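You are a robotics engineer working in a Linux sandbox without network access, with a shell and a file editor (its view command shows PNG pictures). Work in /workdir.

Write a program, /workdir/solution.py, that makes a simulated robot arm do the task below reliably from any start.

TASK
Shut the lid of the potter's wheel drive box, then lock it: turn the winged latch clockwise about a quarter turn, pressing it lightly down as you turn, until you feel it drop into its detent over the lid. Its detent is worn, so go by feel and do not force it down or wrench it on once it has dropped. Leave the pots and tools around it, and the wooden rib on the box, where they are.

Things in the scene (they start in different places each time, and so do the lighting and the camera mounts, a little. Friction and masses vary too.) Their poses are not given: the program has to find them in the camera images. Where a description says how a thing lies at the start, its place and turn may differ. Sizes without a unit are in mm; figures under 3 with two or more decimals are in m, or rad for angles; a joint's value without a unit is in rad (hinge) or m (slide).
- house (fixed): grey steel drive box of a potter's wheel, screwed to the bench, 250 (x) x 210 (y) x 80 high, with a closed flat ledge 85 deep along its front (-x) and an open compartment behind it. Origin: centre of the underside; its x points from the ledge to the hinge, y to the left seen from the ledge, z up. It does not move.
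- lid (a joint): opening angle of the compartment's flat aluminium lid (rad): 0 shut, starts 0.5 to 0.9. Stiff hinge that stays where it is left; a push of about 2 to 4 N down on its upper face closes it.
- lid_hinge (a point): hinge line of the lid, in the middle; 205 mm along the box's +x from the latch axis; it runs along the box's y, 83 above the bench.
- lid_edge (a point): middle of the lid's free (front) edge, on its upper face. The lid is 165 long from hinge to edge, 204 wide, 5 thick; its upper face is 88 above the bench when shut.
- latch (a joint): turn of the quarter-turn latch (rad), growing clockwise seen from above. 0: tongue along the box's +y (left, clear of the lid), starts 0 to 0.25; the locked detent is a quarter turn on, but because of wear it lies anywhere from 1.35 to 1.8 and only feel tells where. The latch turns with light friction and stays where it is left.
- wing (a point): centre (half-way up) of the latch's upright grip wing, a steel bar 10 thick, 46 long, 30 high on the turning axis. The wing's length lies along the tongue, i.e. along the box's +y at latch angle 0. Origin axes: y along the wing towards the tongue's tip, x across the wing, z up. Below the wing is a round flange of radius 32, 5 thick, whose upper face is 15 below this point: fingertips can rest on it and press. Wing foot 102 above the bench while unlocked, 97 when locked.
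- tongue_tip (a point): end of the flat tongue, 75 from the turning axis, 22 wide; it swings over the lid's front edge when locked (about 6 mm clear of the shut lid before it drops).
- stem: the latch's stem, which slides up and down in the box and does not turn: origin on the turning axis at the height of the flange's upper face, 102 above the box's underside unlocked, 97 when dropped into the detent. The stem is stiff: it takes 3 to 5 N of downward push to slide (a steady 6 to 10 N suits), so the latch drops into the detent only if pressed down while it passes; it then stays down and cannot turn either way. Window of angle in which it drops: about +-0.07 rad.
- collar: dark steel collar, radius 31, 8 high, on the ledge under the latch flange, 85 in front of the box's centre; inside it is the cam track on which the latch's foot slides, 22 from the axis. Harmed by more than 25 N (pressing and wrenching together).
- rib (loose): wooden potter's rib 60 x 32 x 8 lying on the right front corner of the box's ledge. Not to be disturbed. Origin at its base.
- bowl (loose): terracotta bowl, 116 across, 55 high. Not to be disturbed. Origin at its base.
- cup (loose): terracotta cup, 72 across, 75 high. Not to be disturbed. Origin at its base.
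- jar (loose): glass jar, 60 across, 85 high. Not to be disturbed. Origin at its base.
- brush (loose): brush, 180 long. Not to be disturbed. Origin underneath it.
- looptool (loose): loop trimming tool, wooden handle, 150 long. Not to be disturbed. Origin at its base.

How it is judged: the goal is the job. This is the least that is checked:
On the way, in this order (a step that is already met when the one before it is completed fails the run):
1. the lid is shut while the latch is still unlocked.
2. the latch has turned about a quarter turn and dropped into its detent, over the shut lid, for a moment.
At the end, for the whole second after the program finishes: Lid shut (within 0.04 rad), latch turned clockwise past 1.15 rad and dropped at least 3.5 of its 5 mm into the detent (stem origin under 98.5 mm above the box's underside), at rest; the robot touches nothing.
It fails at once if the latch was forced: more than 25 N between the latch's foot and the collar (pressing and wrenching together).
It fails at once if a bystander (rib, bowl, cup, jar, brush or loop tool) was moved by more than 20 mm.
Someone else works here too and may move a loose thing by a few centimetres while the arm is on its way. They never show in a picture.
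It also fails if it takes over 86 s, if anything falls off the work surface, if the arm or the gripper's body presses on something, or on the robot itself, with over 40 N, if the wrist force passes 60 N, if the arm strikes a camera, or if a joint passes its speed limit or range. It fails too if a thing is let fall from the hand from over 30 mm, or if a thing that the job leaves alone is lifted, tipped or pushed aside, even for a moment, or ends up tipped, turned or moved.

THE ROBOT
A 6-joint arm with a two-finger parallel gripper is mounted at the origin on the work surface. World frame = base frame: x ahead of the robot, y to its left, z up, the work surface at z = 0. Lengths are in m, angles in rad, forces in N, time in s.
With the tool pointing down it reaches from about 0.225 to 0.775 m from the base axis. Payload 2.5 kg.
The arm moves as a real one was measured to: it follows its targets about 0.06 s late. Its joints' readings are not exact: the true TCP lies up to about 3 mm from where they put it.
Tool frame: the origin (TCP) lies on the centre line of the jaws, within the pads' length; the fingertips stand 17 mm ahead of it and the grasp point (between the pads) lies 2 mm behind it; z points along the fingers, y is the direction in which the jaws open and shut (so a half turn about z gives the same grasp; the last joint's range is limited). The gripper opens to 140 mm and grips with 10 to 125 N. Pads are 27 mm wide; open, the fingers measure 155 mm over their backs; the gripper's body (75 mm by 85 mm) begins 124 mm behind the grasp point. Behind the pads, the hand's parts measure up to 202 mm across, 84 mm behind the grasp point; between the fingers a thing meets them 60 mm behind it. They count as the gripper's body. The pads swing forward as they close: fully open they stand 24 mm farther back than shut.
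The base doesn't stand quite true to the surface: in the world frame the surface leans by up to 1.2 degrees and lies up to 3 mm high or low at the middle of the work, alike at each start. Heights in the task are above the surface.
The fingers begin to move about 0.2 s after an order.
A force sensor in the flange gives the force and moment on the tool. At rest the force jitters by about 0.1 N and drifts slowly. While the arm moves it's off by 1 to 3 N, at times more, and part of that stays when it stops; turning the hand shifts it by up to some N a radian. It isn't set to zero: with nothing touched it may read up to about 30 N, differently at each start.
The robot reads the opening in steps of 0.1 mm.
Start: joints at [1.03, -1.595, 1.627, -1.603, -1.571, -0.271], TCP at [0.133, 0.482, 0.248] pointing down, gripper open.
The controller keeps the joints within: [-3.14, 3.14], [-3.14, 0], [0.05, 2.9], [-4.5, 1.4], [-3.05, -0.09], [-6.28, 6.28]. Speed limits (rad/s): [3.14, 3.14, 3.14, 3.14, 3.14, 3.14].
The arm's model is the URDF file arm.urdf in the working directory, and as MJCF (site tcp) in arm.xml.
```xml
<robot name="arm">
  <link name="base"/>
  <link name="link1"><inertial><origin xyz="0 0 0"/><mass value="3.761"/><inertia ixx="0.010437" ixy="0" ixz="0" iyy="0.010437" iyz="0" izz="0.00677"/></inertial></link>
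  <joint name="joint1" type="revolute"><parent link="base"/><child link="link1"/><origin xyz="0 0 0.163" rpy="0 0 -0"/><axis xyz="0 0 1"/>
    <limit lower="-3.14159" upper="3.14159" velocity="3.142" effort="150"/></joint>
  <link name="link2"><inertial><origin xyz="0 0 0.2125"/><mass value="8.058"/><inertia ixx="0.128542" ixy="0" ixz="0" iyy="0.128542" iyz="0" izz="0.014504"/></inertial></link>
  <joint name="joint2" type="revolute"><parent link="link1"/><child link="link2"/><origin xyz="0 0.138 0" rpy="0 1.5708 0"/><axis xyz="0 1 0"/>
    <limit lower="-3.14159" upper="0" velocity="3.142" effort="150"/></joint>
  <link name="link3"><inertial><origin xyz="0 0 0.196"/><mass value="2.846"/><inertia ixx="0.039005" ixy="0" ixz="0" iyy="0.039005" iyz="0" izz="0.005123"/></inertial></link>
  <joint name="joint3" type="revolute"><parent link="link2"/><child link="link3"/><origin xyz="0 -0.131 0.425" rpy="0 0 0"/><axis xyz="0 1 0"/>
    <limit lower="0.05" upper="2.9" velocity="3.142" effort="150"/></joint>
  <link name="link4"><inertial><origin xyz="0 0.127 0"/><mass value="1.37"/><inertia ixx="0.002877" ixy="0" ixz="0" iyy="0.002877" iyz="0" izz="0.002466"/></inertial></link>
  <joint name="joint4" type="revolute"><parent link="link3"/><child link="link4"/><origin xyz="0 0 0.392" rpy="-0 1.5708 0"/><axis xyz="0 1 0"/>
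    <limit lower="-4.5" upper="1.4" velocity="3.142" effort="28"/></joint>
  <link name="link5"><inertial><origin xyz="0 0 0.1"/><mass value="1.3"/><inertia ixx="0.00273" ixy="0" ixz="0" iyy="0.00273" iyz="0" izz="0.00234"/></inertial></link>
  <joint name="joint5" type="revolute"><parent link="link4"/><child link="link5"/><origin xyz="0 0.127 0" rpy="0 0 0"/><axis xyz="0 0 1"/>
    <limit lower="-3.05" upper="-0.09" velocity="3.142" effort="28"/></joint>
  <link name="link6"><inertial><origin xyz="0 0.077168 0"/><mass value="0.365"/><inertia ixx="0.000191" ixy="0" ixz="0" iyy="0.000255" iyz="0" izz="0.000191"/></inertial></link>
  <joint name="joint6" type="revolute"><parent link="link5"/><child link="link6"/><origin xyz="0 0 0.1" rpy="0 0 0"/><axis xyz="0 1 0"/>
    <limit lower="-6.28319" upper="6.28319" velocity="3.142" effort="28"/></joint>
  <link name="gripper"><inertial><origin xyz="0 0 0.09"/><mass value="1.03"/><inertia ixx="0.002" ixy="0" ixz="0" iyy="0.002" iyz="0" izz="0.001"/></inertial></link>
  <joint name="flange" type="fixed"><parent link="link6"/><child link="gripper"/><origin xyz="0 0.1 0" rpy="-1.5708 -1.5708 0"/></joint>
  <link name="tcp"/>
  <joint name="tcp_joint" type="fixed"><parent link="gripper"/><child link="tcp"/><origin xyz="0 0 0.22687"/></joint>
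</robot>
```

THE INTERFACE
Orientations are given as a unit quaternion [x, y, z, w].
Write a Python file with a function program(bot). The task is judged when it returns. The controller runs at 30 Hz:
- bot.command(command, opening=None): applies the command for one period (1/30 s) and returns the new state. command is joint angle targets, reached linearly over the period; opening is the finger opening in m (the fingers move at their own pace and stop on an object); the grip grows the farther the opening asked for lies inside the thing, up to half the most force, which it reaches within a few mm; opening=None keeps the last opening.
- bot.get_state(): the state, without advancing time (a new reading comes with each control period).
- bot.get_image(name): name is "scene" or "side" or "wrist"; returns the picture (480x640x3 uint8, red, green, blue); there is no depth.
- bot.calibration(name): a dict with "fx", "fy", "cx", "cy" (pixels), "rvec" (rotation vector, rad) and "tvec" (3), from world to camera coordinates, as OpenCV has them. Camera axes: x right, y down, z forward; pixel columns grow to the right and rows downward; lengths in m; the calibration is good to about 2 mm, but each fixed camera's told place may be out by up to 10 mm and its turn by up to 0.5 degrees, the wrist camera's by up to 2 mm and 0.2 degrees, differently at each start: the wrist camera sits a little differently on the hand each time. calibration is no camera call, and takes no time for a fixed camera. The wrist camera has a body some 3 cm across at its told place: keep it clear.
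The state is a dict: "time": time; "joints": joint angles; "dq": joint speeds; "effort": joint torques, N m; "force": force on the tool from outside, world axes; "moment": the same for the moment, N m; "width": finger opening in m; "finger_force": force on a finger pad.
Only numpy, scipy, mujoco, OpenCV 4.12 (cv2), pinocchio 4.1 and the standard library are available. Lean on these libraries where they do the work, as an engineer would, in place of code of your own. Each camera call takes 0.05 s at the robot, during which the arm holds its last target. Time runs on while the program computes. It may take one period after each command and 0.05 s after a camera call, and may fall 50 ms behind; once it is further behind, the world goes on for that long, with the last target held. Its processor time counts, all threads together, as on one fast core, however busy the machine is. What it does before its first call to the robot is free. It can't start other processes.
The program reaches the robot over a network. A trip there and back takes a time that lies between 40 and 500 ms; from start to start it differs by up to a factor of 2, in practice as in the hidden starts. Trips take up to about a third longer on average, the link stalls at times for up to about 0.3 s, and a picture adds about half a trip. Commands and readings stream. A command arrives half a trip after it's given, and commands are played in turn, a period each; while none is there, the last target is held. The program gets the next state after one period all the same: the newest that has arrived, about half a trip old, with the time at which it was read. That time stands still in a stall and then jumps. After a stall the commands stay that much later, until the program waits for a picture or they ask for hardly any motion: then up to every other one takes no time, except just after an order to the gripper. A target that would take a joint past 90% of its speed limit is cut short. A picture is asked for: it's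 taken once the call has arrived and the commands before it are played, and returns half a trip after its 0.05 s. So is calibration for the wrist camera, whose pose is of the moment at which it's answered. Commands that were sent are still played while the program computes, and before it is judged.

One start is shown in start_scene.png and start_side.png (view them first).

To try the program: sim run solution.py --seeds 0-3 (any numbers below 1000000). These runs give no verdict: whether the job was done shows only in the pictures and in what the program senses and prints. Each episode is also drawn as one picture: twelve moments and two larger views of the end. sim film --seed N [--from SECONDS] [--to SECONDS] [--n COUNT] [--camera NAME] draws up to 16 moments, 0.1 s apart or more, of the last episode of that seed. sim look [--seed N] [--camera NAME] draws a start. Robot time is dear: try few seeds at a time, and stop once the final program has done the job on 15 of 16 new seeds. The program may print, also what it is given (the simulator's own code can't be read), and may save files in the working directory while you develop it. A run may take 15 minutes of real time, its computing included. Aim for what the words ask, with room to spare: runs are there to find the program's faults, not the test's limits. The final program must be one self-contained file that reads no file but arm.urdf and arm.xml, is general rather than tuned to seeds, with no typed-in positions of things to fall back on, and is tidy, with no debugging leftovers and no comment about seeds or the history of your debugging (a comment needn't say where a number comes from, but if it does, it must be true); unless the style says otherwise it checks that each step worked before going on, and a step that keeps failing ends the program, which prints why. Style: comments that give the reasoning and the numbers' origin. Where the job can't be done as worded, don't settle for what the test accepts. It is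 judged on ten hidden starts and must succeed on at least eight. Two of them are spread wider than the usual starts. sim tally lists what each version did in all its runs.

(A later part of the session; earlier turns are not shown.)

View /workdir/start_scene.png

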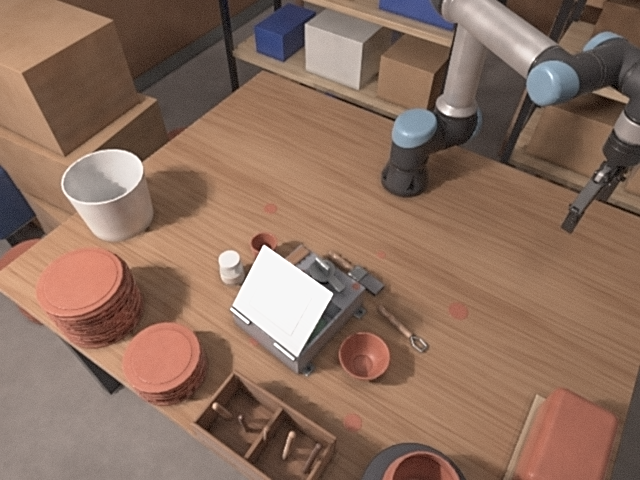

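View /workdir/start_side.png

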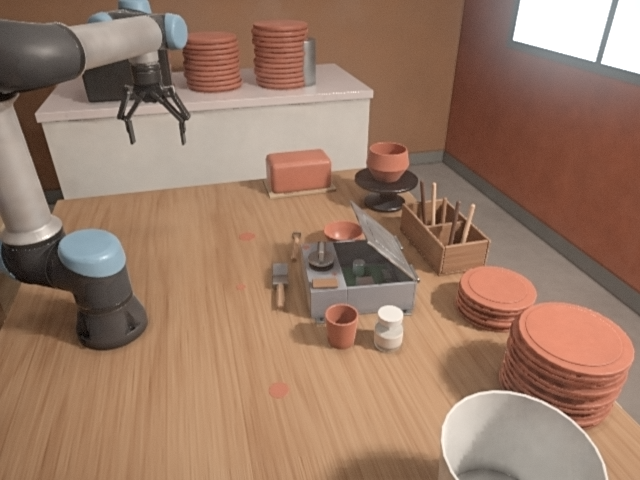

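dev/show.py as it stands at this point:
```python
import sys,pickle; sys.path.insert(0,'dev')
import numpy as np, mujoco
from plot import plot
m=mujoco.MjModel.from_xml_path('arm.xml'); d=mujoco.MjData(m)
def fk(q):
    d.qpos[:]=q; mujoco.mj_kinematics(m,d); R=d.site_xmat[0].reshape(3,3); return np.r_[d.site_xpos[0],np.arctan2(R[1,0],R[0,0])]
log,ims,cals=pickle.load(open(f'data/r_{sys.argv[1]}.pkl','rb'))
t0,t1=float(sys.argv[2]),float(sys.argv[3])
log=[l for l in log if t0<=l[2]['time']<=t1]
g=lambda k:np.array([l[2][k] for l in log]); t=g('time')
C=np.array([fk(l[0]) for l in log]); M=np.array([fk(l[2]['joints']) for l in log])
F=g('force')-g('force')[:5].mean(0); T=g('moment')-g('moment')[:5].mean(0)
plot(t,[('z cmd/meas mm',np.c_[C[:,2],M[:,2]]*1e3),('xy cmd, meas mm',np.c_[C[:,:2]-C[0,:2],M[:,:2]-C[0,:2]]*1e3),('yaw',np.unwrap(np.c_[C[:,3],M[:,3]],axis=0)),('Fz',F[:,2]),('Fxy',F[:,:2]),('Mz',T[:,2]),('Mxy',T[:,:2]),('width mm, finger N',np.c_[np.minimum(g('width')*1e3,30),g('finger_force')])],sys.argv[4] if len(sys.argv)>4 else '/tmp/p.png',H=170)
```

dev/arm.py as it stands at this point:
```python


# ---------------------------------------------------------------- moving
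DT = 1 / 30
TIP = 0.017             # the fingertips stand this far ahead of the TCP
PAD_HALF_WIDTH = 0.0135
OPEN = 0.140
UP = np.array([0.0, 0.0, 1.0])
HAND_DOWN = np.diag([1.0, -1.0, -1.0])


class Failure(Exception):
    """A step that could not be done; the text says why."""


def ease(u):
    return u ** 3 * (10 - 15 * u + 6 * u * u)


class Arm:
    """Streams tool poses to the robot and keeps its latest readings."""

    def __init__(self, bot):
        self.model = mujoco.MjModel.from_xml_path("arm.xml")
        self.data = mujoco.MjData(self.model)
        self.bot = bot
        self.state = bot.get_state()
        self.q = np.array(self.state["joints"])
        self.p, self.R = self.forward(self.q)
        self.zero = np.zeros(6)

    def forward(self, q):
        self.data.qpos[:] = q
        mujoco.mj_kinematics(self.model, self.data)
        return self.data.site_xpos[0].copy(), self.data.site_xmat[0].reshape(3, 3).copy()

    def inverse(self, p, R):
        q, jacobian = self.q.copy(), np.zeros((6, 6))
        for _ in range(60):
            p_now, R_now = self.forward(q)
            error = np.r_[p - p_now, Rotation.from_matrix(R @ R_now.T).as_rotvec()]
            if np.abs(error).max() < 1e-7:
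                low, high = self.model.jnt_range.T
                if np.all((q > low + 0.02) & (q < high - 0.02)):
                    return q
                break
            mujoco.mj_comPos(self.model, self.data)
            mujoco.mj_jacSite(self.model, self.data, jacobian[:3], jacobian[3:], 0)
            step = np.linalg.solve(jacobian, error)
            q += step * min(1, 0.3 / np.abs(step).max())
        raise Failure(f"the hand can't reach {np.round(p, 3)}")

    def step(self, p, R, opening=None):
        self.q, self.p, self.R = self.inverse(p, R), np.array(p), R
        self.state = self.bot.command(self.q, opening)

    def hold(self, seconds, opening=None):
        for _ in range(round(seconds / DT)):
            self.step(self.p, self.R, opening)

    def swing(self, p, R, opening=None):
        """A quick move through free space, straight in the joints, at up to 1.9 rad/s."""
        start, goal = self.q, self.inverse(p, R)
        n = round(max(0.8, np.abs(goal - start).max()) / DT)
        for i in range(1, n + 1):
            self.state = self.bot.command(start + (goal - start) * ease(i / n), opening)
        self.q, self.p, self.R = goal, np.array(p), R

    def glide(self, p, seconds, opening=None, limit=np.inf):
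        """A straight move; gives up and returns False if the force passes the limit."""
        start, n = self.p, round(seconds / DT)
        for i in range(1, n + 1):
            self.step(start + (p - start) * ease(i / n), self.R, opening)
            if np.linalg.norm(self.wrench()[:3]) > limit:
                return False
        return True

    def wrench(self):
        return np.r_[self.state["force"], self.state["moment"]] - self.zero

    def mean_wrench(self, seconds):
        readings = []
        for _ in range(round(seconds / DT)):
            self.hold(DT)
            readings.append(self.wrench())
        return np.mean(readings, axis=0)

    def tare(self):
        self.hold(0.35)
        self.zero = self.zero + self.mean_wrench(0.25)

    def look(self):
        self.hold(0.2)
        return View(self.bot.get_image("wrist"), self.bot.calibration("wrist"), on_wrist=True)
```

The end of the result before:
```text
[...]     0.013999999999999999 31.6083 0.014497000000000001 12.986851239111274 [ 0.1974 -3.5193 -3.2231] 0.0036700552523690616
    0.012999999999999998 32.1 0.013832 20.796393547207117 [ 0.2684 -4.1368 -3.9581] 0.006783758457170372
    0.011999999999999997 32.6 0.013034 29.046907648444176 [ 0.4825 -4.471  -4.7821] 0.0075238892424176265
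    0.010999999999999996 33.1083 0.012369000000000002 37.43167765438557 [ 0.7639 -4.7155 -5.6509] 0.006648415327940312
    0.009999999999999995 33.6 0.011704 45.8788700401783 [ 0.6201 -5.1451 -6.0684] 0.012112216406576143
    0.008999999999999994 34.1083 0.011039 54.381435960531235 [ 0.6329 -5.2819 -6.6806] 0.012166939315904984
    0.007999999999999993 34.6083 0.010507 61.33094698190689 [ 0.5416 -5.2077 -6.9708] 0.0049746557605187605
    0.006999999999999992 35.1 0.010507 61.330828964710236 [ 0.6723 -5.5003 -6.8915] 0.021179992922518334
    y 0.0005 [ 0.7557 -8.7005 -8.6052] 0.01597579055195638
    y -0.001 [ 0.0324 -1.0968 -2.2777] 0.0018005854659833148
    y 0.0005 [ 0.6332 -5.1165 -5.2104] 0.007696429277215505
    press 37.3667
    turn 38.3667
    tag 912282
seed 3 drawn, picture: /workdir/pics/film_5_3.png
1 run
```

```bash
cd /workdir; python3 dev/show.py 912282 8.7 16 /tmp/p1.png; python3 dev/show.py 912282 24 44 /tmp/p2.png
```

View /tmp/p1.png

View /tmp/p2.png

View /workdir/pics/film_5_3.png

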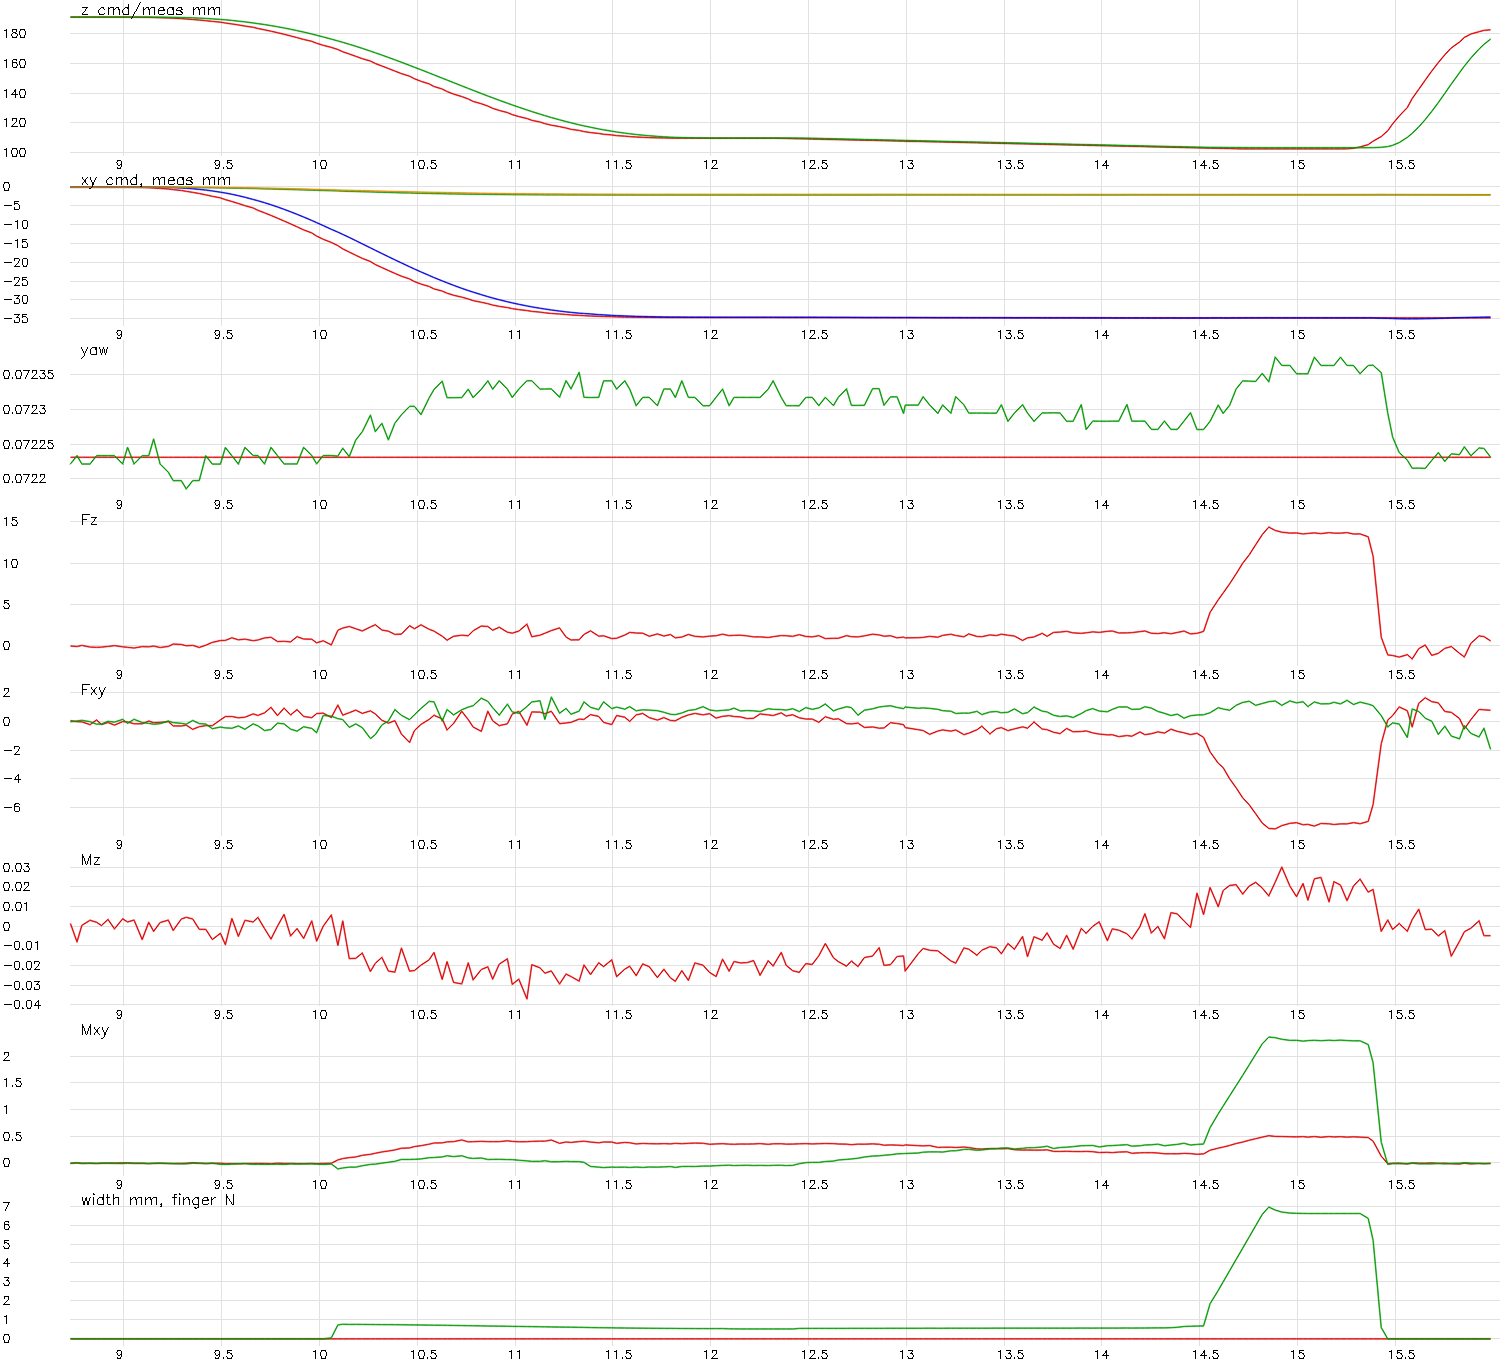

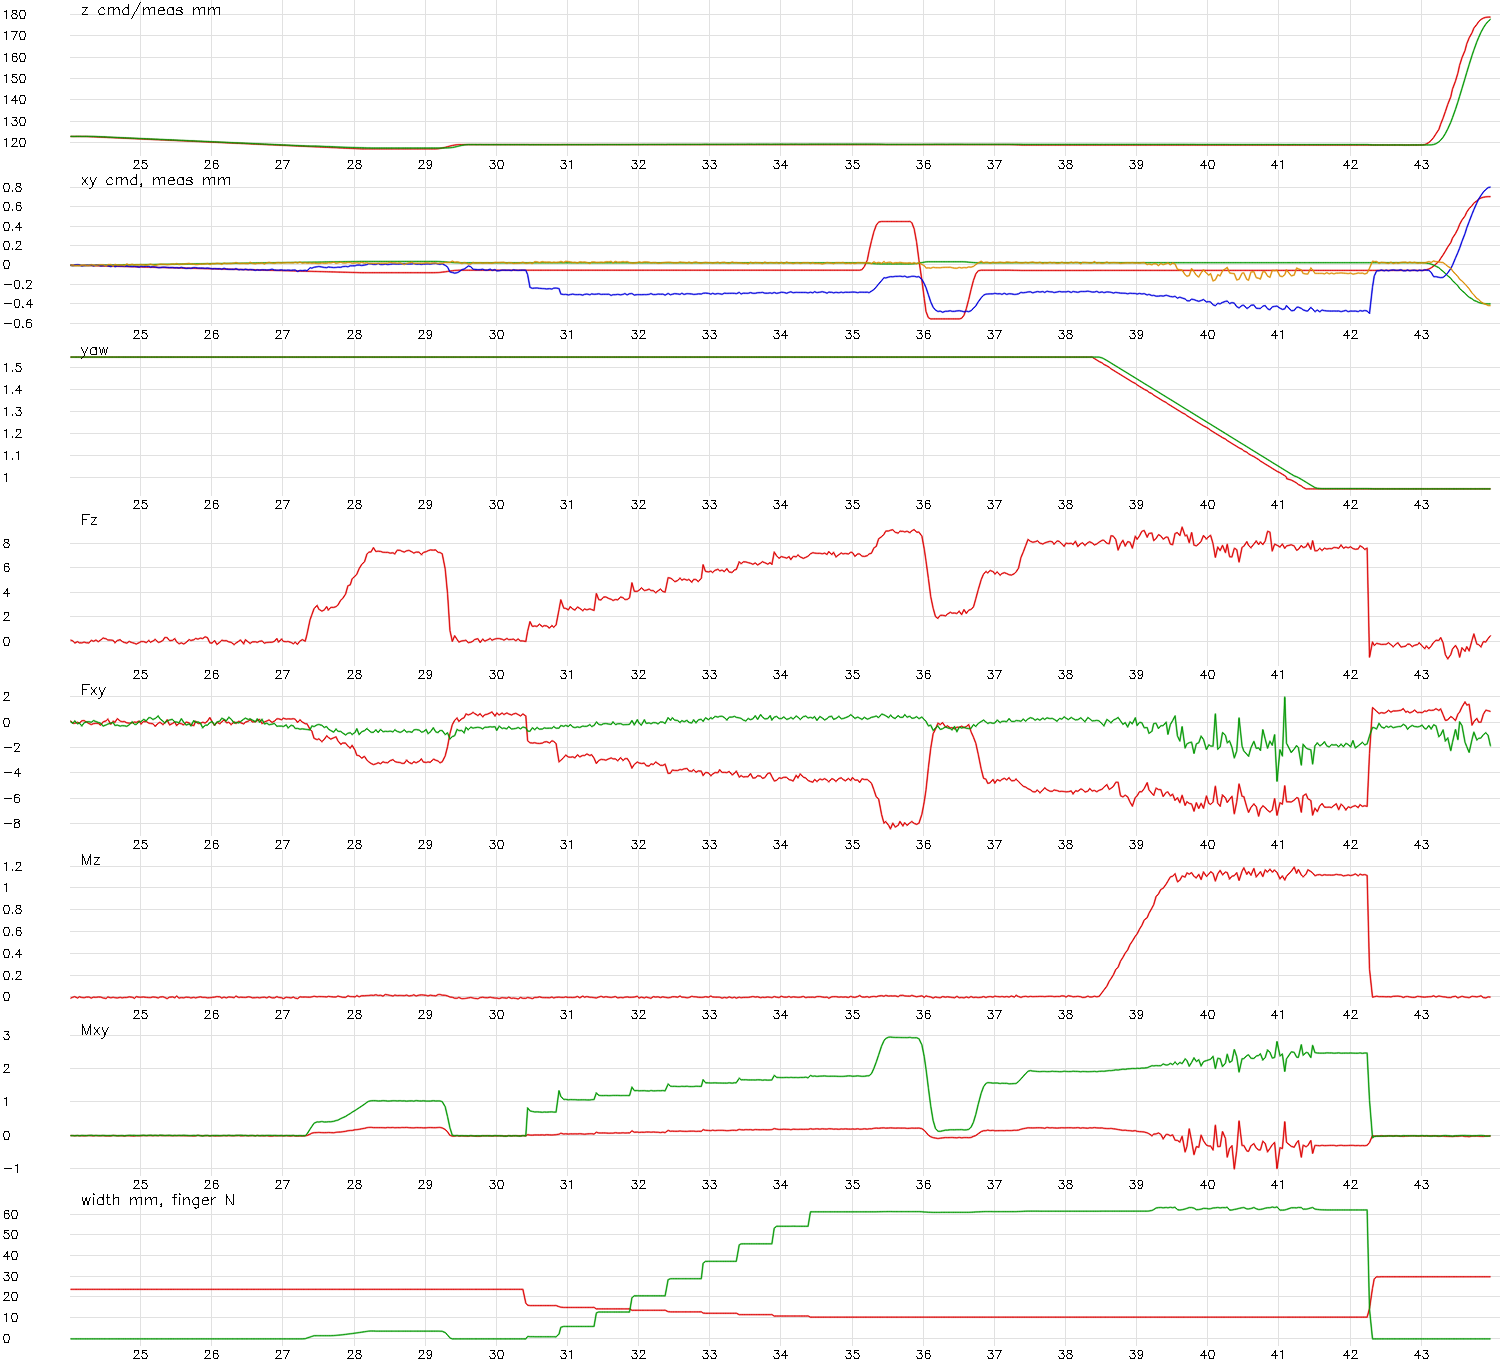

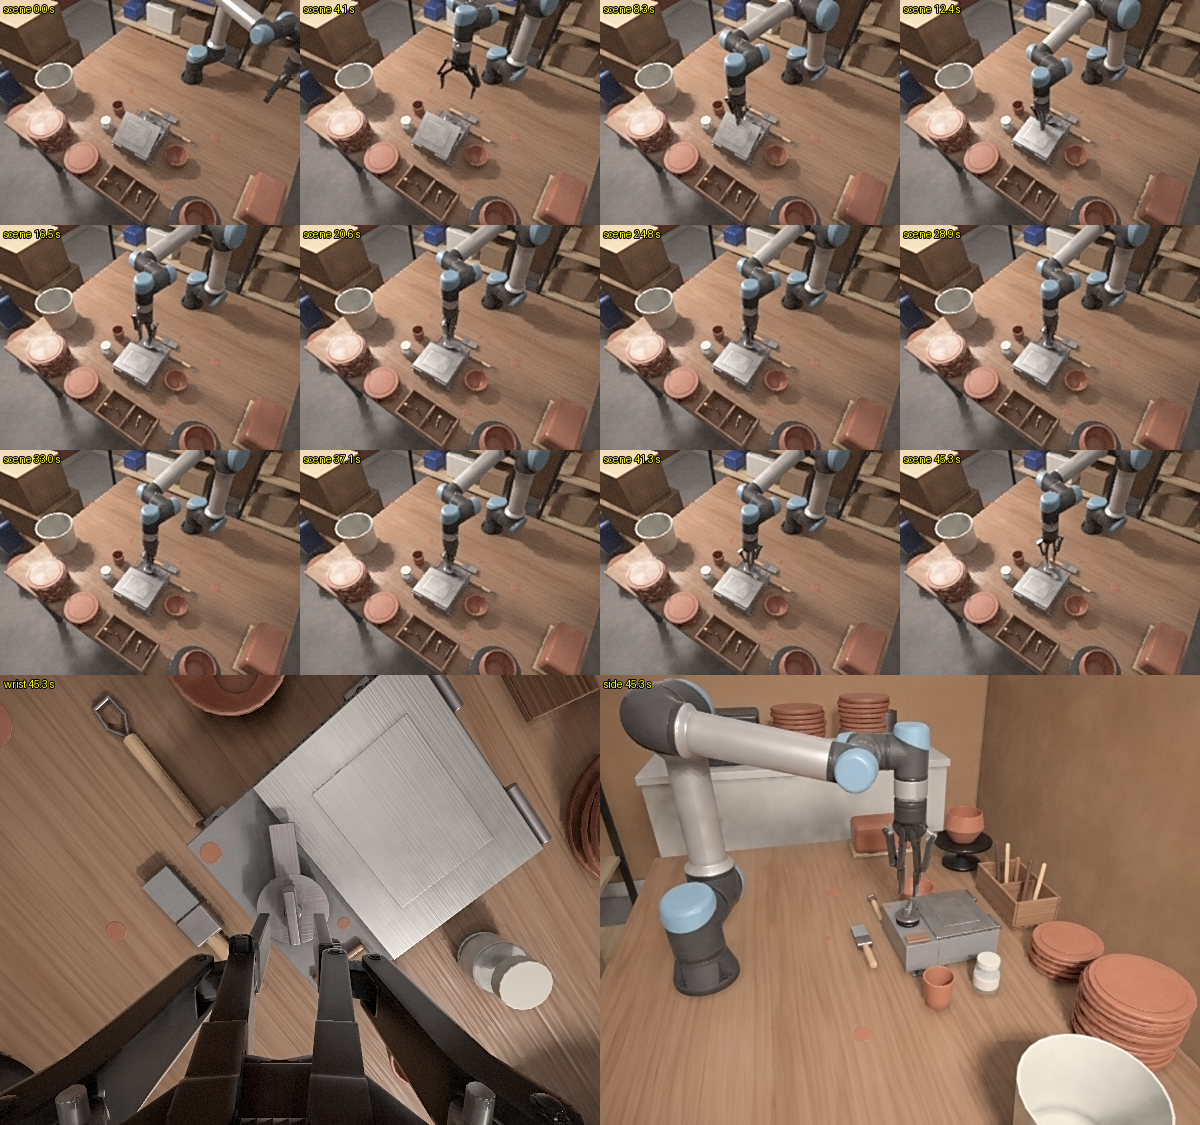

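```bash
cd /workdir; python3 dev/show.py 912282 16 25 /tmp/p1.png; python3 - <<'E'
import pickle,cv2,numpy as np
log,ims,cals=pickle.load(open('data/r_912282.pkl','rb'))
cv2.imwrite('/tmp/m.png',np.vstack([np.hstack([ims[i][1],ims[i+1][1]]) for i in (2,4)])[:,:,::-1])
E
```

View /tmp/p1.png

View /tmp/m.png

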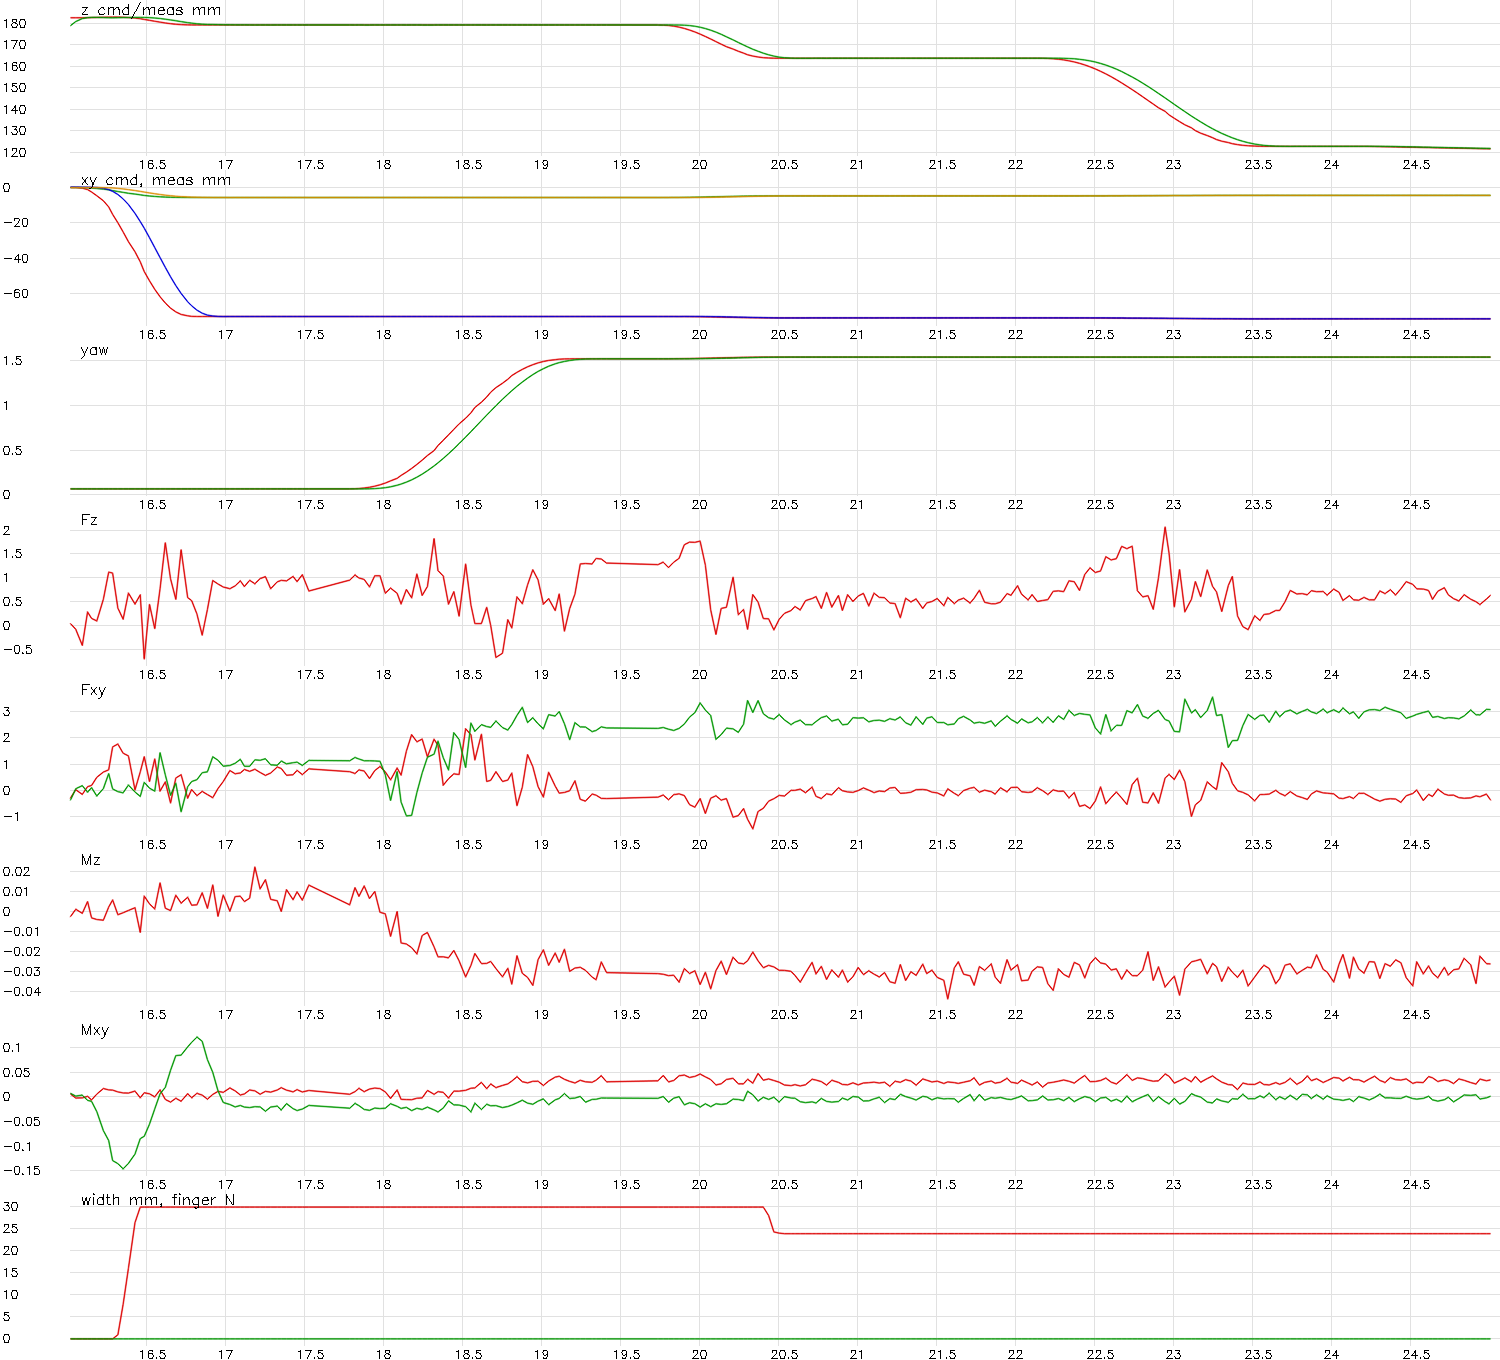

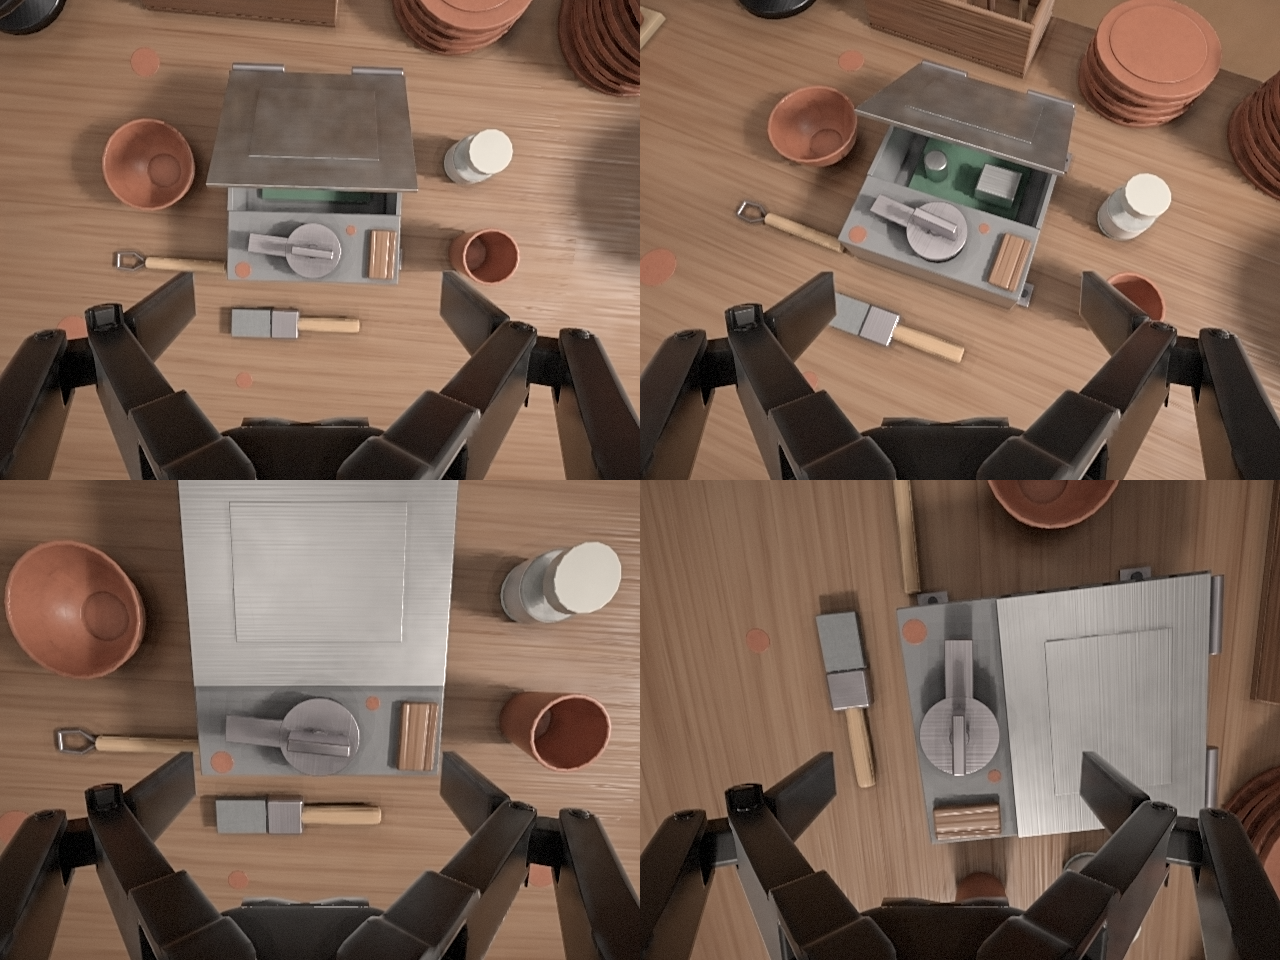

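```bash
cd /workdir; cat > dev/task.py <<'E'


# ---------------------------------------------------------------- the job
def find_box(arm):
    bot = arm.bot
    fixed = [View(bot.get_image(name), bot.calibration(name), on_wrist=False) for name in ("scene", "side")]
    candidates = locate_roughly(fixed)
    arm.glide(arm.p + 0.08 * UP, 0.7)
    for _, est in candidates:
        R, p = box_frame(est)
        arm.swing(p + R @ [-0.09, 0, 0.32], R @ rot("y", -0.15) @ HAND_DOWN, OPEN)
        views = [arm.look()]
        arm.swing(p + R @ [-0.16, -0.04, 0.27], R @ rot("yz", [-0.5, 0.3]) @ HAND_DOWN)
        views.append(arm.look())
        _, est = search_pose(views, est, grid(0.03, 0.005), est[YAW] + np.linspace(-0.15, 0.15, 7), [est[LID]], 4)
        est = search_joint(views, est, LID, np.arange(0, 1.3, 0.03), 4)
        est = refine(views, est, (8, 5))
        est = search_joint(views, est, LATCH, np.arange(-0.2, 0.6, 0.03), 1)
        est = refine(views, est, (4, 3))
        print(arm.state["time"], est, [round(support(views, est, k), 2) for k in range(3)])
        if support(views, est, HOUSE_PART) > 0.6 and support(views, est, LID_PART) > 0.5:
            return est
    raise Failure("no box")


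def push_lid(arm, est):
    R, p = box_frame(est)
    up = R[:, 2]

    def tcp_at(angle):
        return p + R @ (HINGE + rot("y", angle) @ [-0.145, 0, LID_THICK] + [PAD_HALF_WIDTH, 0, TIP])

    start, end = est[LID] + 0.12, 0.04
    arm.swing(tcp_at(start) + 0.04 * up, R @ HAND_DOWN, 0.0)
    arm.glide(tcp_at(start), 0.6)
    arm.tare()
    n = round((1.5 + 2.5 * start) / DT)
    for i in range(1, n + 1):
        arm.step(tcp_at(start + (end - start) * ease(i / n)), arm.R)
        if np.linalg.norm(arm.wrench()[:3]) > 15:
            break
    while arm.wrench()[:3] @ up < 8 and (arm.p - tcp_at(0)) @ up > -0.008:
        arm.step(arm.p - up * 0.003 * DT * arm.fresh, arm.R)
    print("lid", arm.state["time"], arm.p - tcp_at(0))
    arm.glide(arm.p + 0.08 * up, 0.8)


def hand_on_latch(est, angle):
    return box_frame(est)[0] @ rot("z", np.pi / 2 - angle) @ HAND_DOWN


def on_axis(est, height):
    R, p = box_frame(est)
    return p + R @ [LATCH_X, 0, height]


def inspect(arm, est):
    views = []
    for angle in (np.pi / 2, est[LATCH]):
        hand = hand_on_latch(est, angle)
        arm.swing(on_axis(est, 0.18) - 0.025 * hand[:, 0], hand, OPEN)
        arm.hold(0.3)
        views.append(arm.look())
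    est = search_joint(views, est, LID, np.arange(0, 1.0, 0.02), 2)
    est = refine(views, est, (5, 3))
    est = search_joint(views, est, LATCH, np.arange(-0.2, 0.6, 0.02), 1)
    est = refine(views, est, (3, 2.5))
    print(arm.state["time"], est, [round(support(views, est, k), 2) for k in range(3)])
    return est


class Wing:
    LEVER = 0.335

    def __init__(self, arm, est):
        self.arm, self.est, self.angle = arm, est, est[LATCH]
        self.up = box_frame(est)[0][:, 2]
        self.press = self.torque = 0.0

    def comply(self, press, turn_rate=0.0, opening=None, gain=0.00018):
        arm = self.arm
        w = arm.wrench()
        self.press += 0.5 * (w[:3] @ self.up - self.press)
        self.torque += 0.5 * (w[3:] @ self.up - self.torque)
        sideways = np.cross(self.up, w[3:]) / self.LEVER
        velocity = 0.00015 * sideways + gain * (self.press - press) * self.up
        dt = DT * arm.fresh
        self.angle += turn_rate * dt
        arm.step(arm.p + velocity * dt, hand_on_latch(self.est, self.angle), opening)

    def height(self):
        return self.arm.forward(self.arm.state["joints"])[0] @ self.up


def lock(arm, est):
    wing = Wing(arm, est)
    arm.swing(on_axis(est, 0.165), hand_on_latch(est, wing.angle), 0.03)
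    arm.hold(0.3)
    arm.tare()
    print(arm.glide(on_axis(est, FLANGE_Z + TIP + 0.008), 1.3, limit=8))
    arm.tare()
    print("grip", arm.state["time"])
    for opening in np.r_[np.linspace(0.018, 0.0065, 60), [0.0065] * 15]:
        wing.comply(0, opening=opening)
    print("held", arm.state["time"], arm.state["width"], arm.state["finger_force"], arm.p - on_axis(est, FLANGE_Z + TIP + 0.008))
    for _ in range(60):
        wing.comply(8)
    level = wing.height()
    rate = 0
    while wing.angle < 1.95:
        wanted = np.clip(0.1 + 1.5 * (1.15 - wing.angle), 0.1, 0.4) * np.clip((wing.press - 6) / 1.5, 0, 1)
        rate = min(wanted, rate + 0.6 * DT)
        wing.comply(8, rate)
        if wing.angle < 1.15:
            level = wing.height()
        if level - wing.height() > 0.0015 or wing.torque > 0.25:
            break
    print("drop", arm.state["time"], wing.angle, wing.torque)
    for _ in range(240):
        wing.comply(8)
        if wing.press > 7.5 and level - wing.height() > 0.004:
            break
    print("down", arm.state["time"], level - wing.height())
    for _ in range(15):
        wing.comply(8)
    arm.hold(0.8, 0.03)
    print("residual", arm.mean_wrench(0.3))
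    arm.glide(arm.p + 0.06 * wing.up, 1.0)


def program(bot):
    arm = Arm(bot)
    est = find_box(arm)
    push_lid(arm, est)
    est = inspect(arm, est)
    lock(arm, est)
    arm.hold(0.8, OPEN); arm.look()
E
python3 - <<'E'
s=open('dev/arm.py').read()
s=s.replace("        self.state = self.bot.command(self.q, opening)\n","        before = self.state[\"time\"]\n        self.state = self.bot.command(self.q, opening)\n        self.fresh = self.state[\"time\"] > before\n")
s=s.replace("        self.zero = np.zeros(6)\n","        self.zero = np.zeros(6)\n        self.fresh = True\n")
open('dev/arm.py','w').write(s)
E
cat dev/vision.py dev/arm.py dev/task.py dev/rec.py > dev/run.py; sim run dev/run.py --seeds 4
```

```text
seed 4: ran (41.7 s, 3.53 s of it while the program computed)
  peaks (forces smoothed over 0.04 s; joint_speed as a share of its limit): {'wrist_N': 12.03, 'joint_speed': 0.6}
  printed:
    5.675 [ 0.5964  0.0484 -0.0028  0.0031  0.0106 -0.2762  0.7511  0.0981  0.0011  0.0001  0.0014 -0.0008  0.0018  0.0001] [np.float64(0.96), np.float64(0.94), np.float64(0.93)]
    lid 14.2 [ 0.0003 -0.0001  0.001 ]
    18.6 [ 0.596   0.0475 -0.0043  0.0019  0.0088 -0.2783  0.0104  0.0826  0.0009  0.0006  0.0003 -0.0001  0.0001 -0.0001] [np.float64(0.94), np.float64(1.0), np.float64(0.76)]
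    True
    grip 23.25
    held 25.7583 0.009709 61.10429048538208 [-0.0004  0.0001  0.0004]
    drop 28.425 0.15725722238026774 0.2545731544268366
    down 36.425 0.00011141604233208535
    residual [-0.6544  0.454  -0.1924  0.0159  0.0147 -0.0055]
    tag 434747
seed 4 drawn, picture: /workdir/pics/film_6_4.png
1 run
```

```bash
cd /workdir; python3 dev/show.py 434747 23 31 /tmp/p1.png; sim film --seed 4 --from 22 --to 30 --n 6 --camera wrist
```

View /tmp/p1.png

```text
picture: /workdir/pics/part_0_4.png
```

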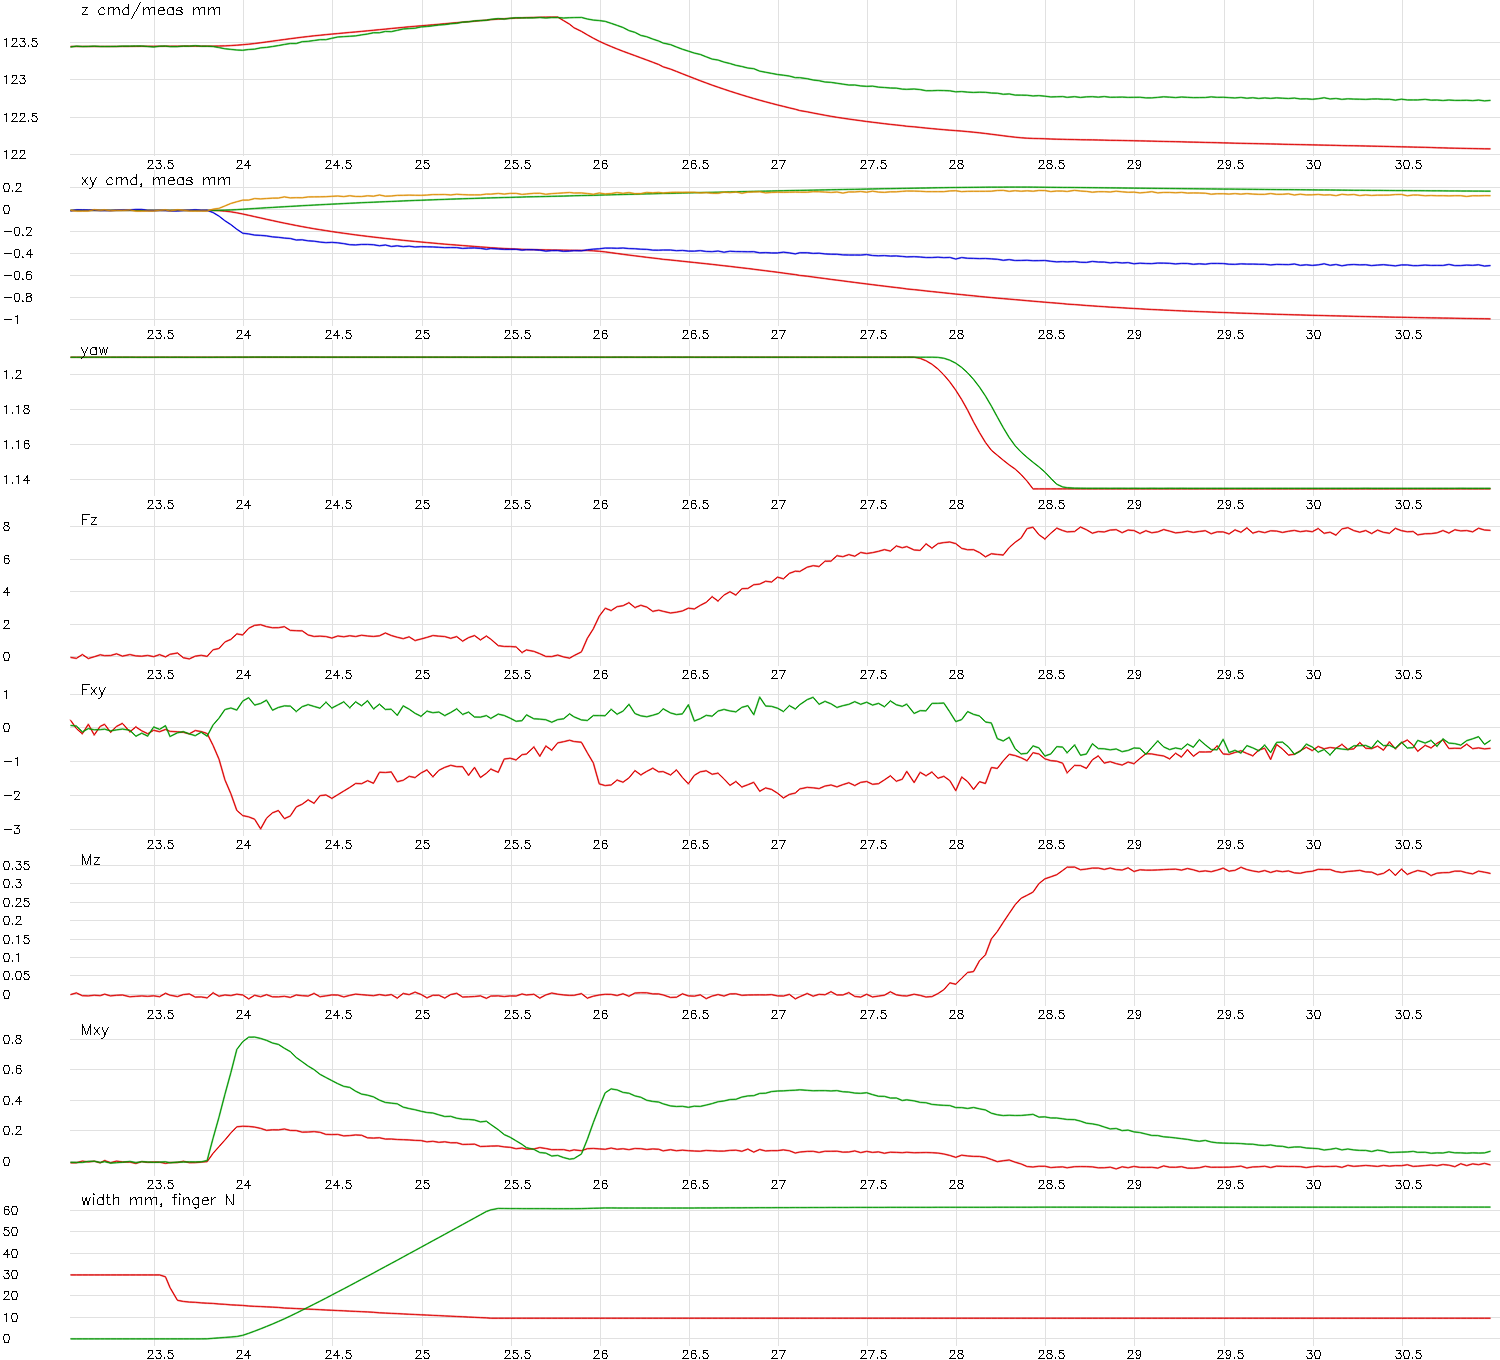

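View /workdir/pics/part_0_4.png

```bash
cd /workdir; cat > /tmp/z.py <<'E'
import pickle,cv2,numpy as np
log,ims,cals=pickle.load(open('data/r_434747.pkl','rb'))
l2,ims2,c2=pickle.load(open('data/r_912282.pkl','rb'))
Z=lambda im,u,v:cv2.resize(im[v-60:v+60,u-60:u+60,::-1],None,fx=5,fy=5,interpolation=cv2.INTER_CUBIC)
cv2.imwrite('/tmp/m.png',np.vstack([np.hstack([Z(i[3][1],300,230),Z(i[4][1],320,230),Z(i[5][1],320,230)]) for i in (ims,ims2)]))
E
python3 /tmp/z.py
```

View /tmp/m.png

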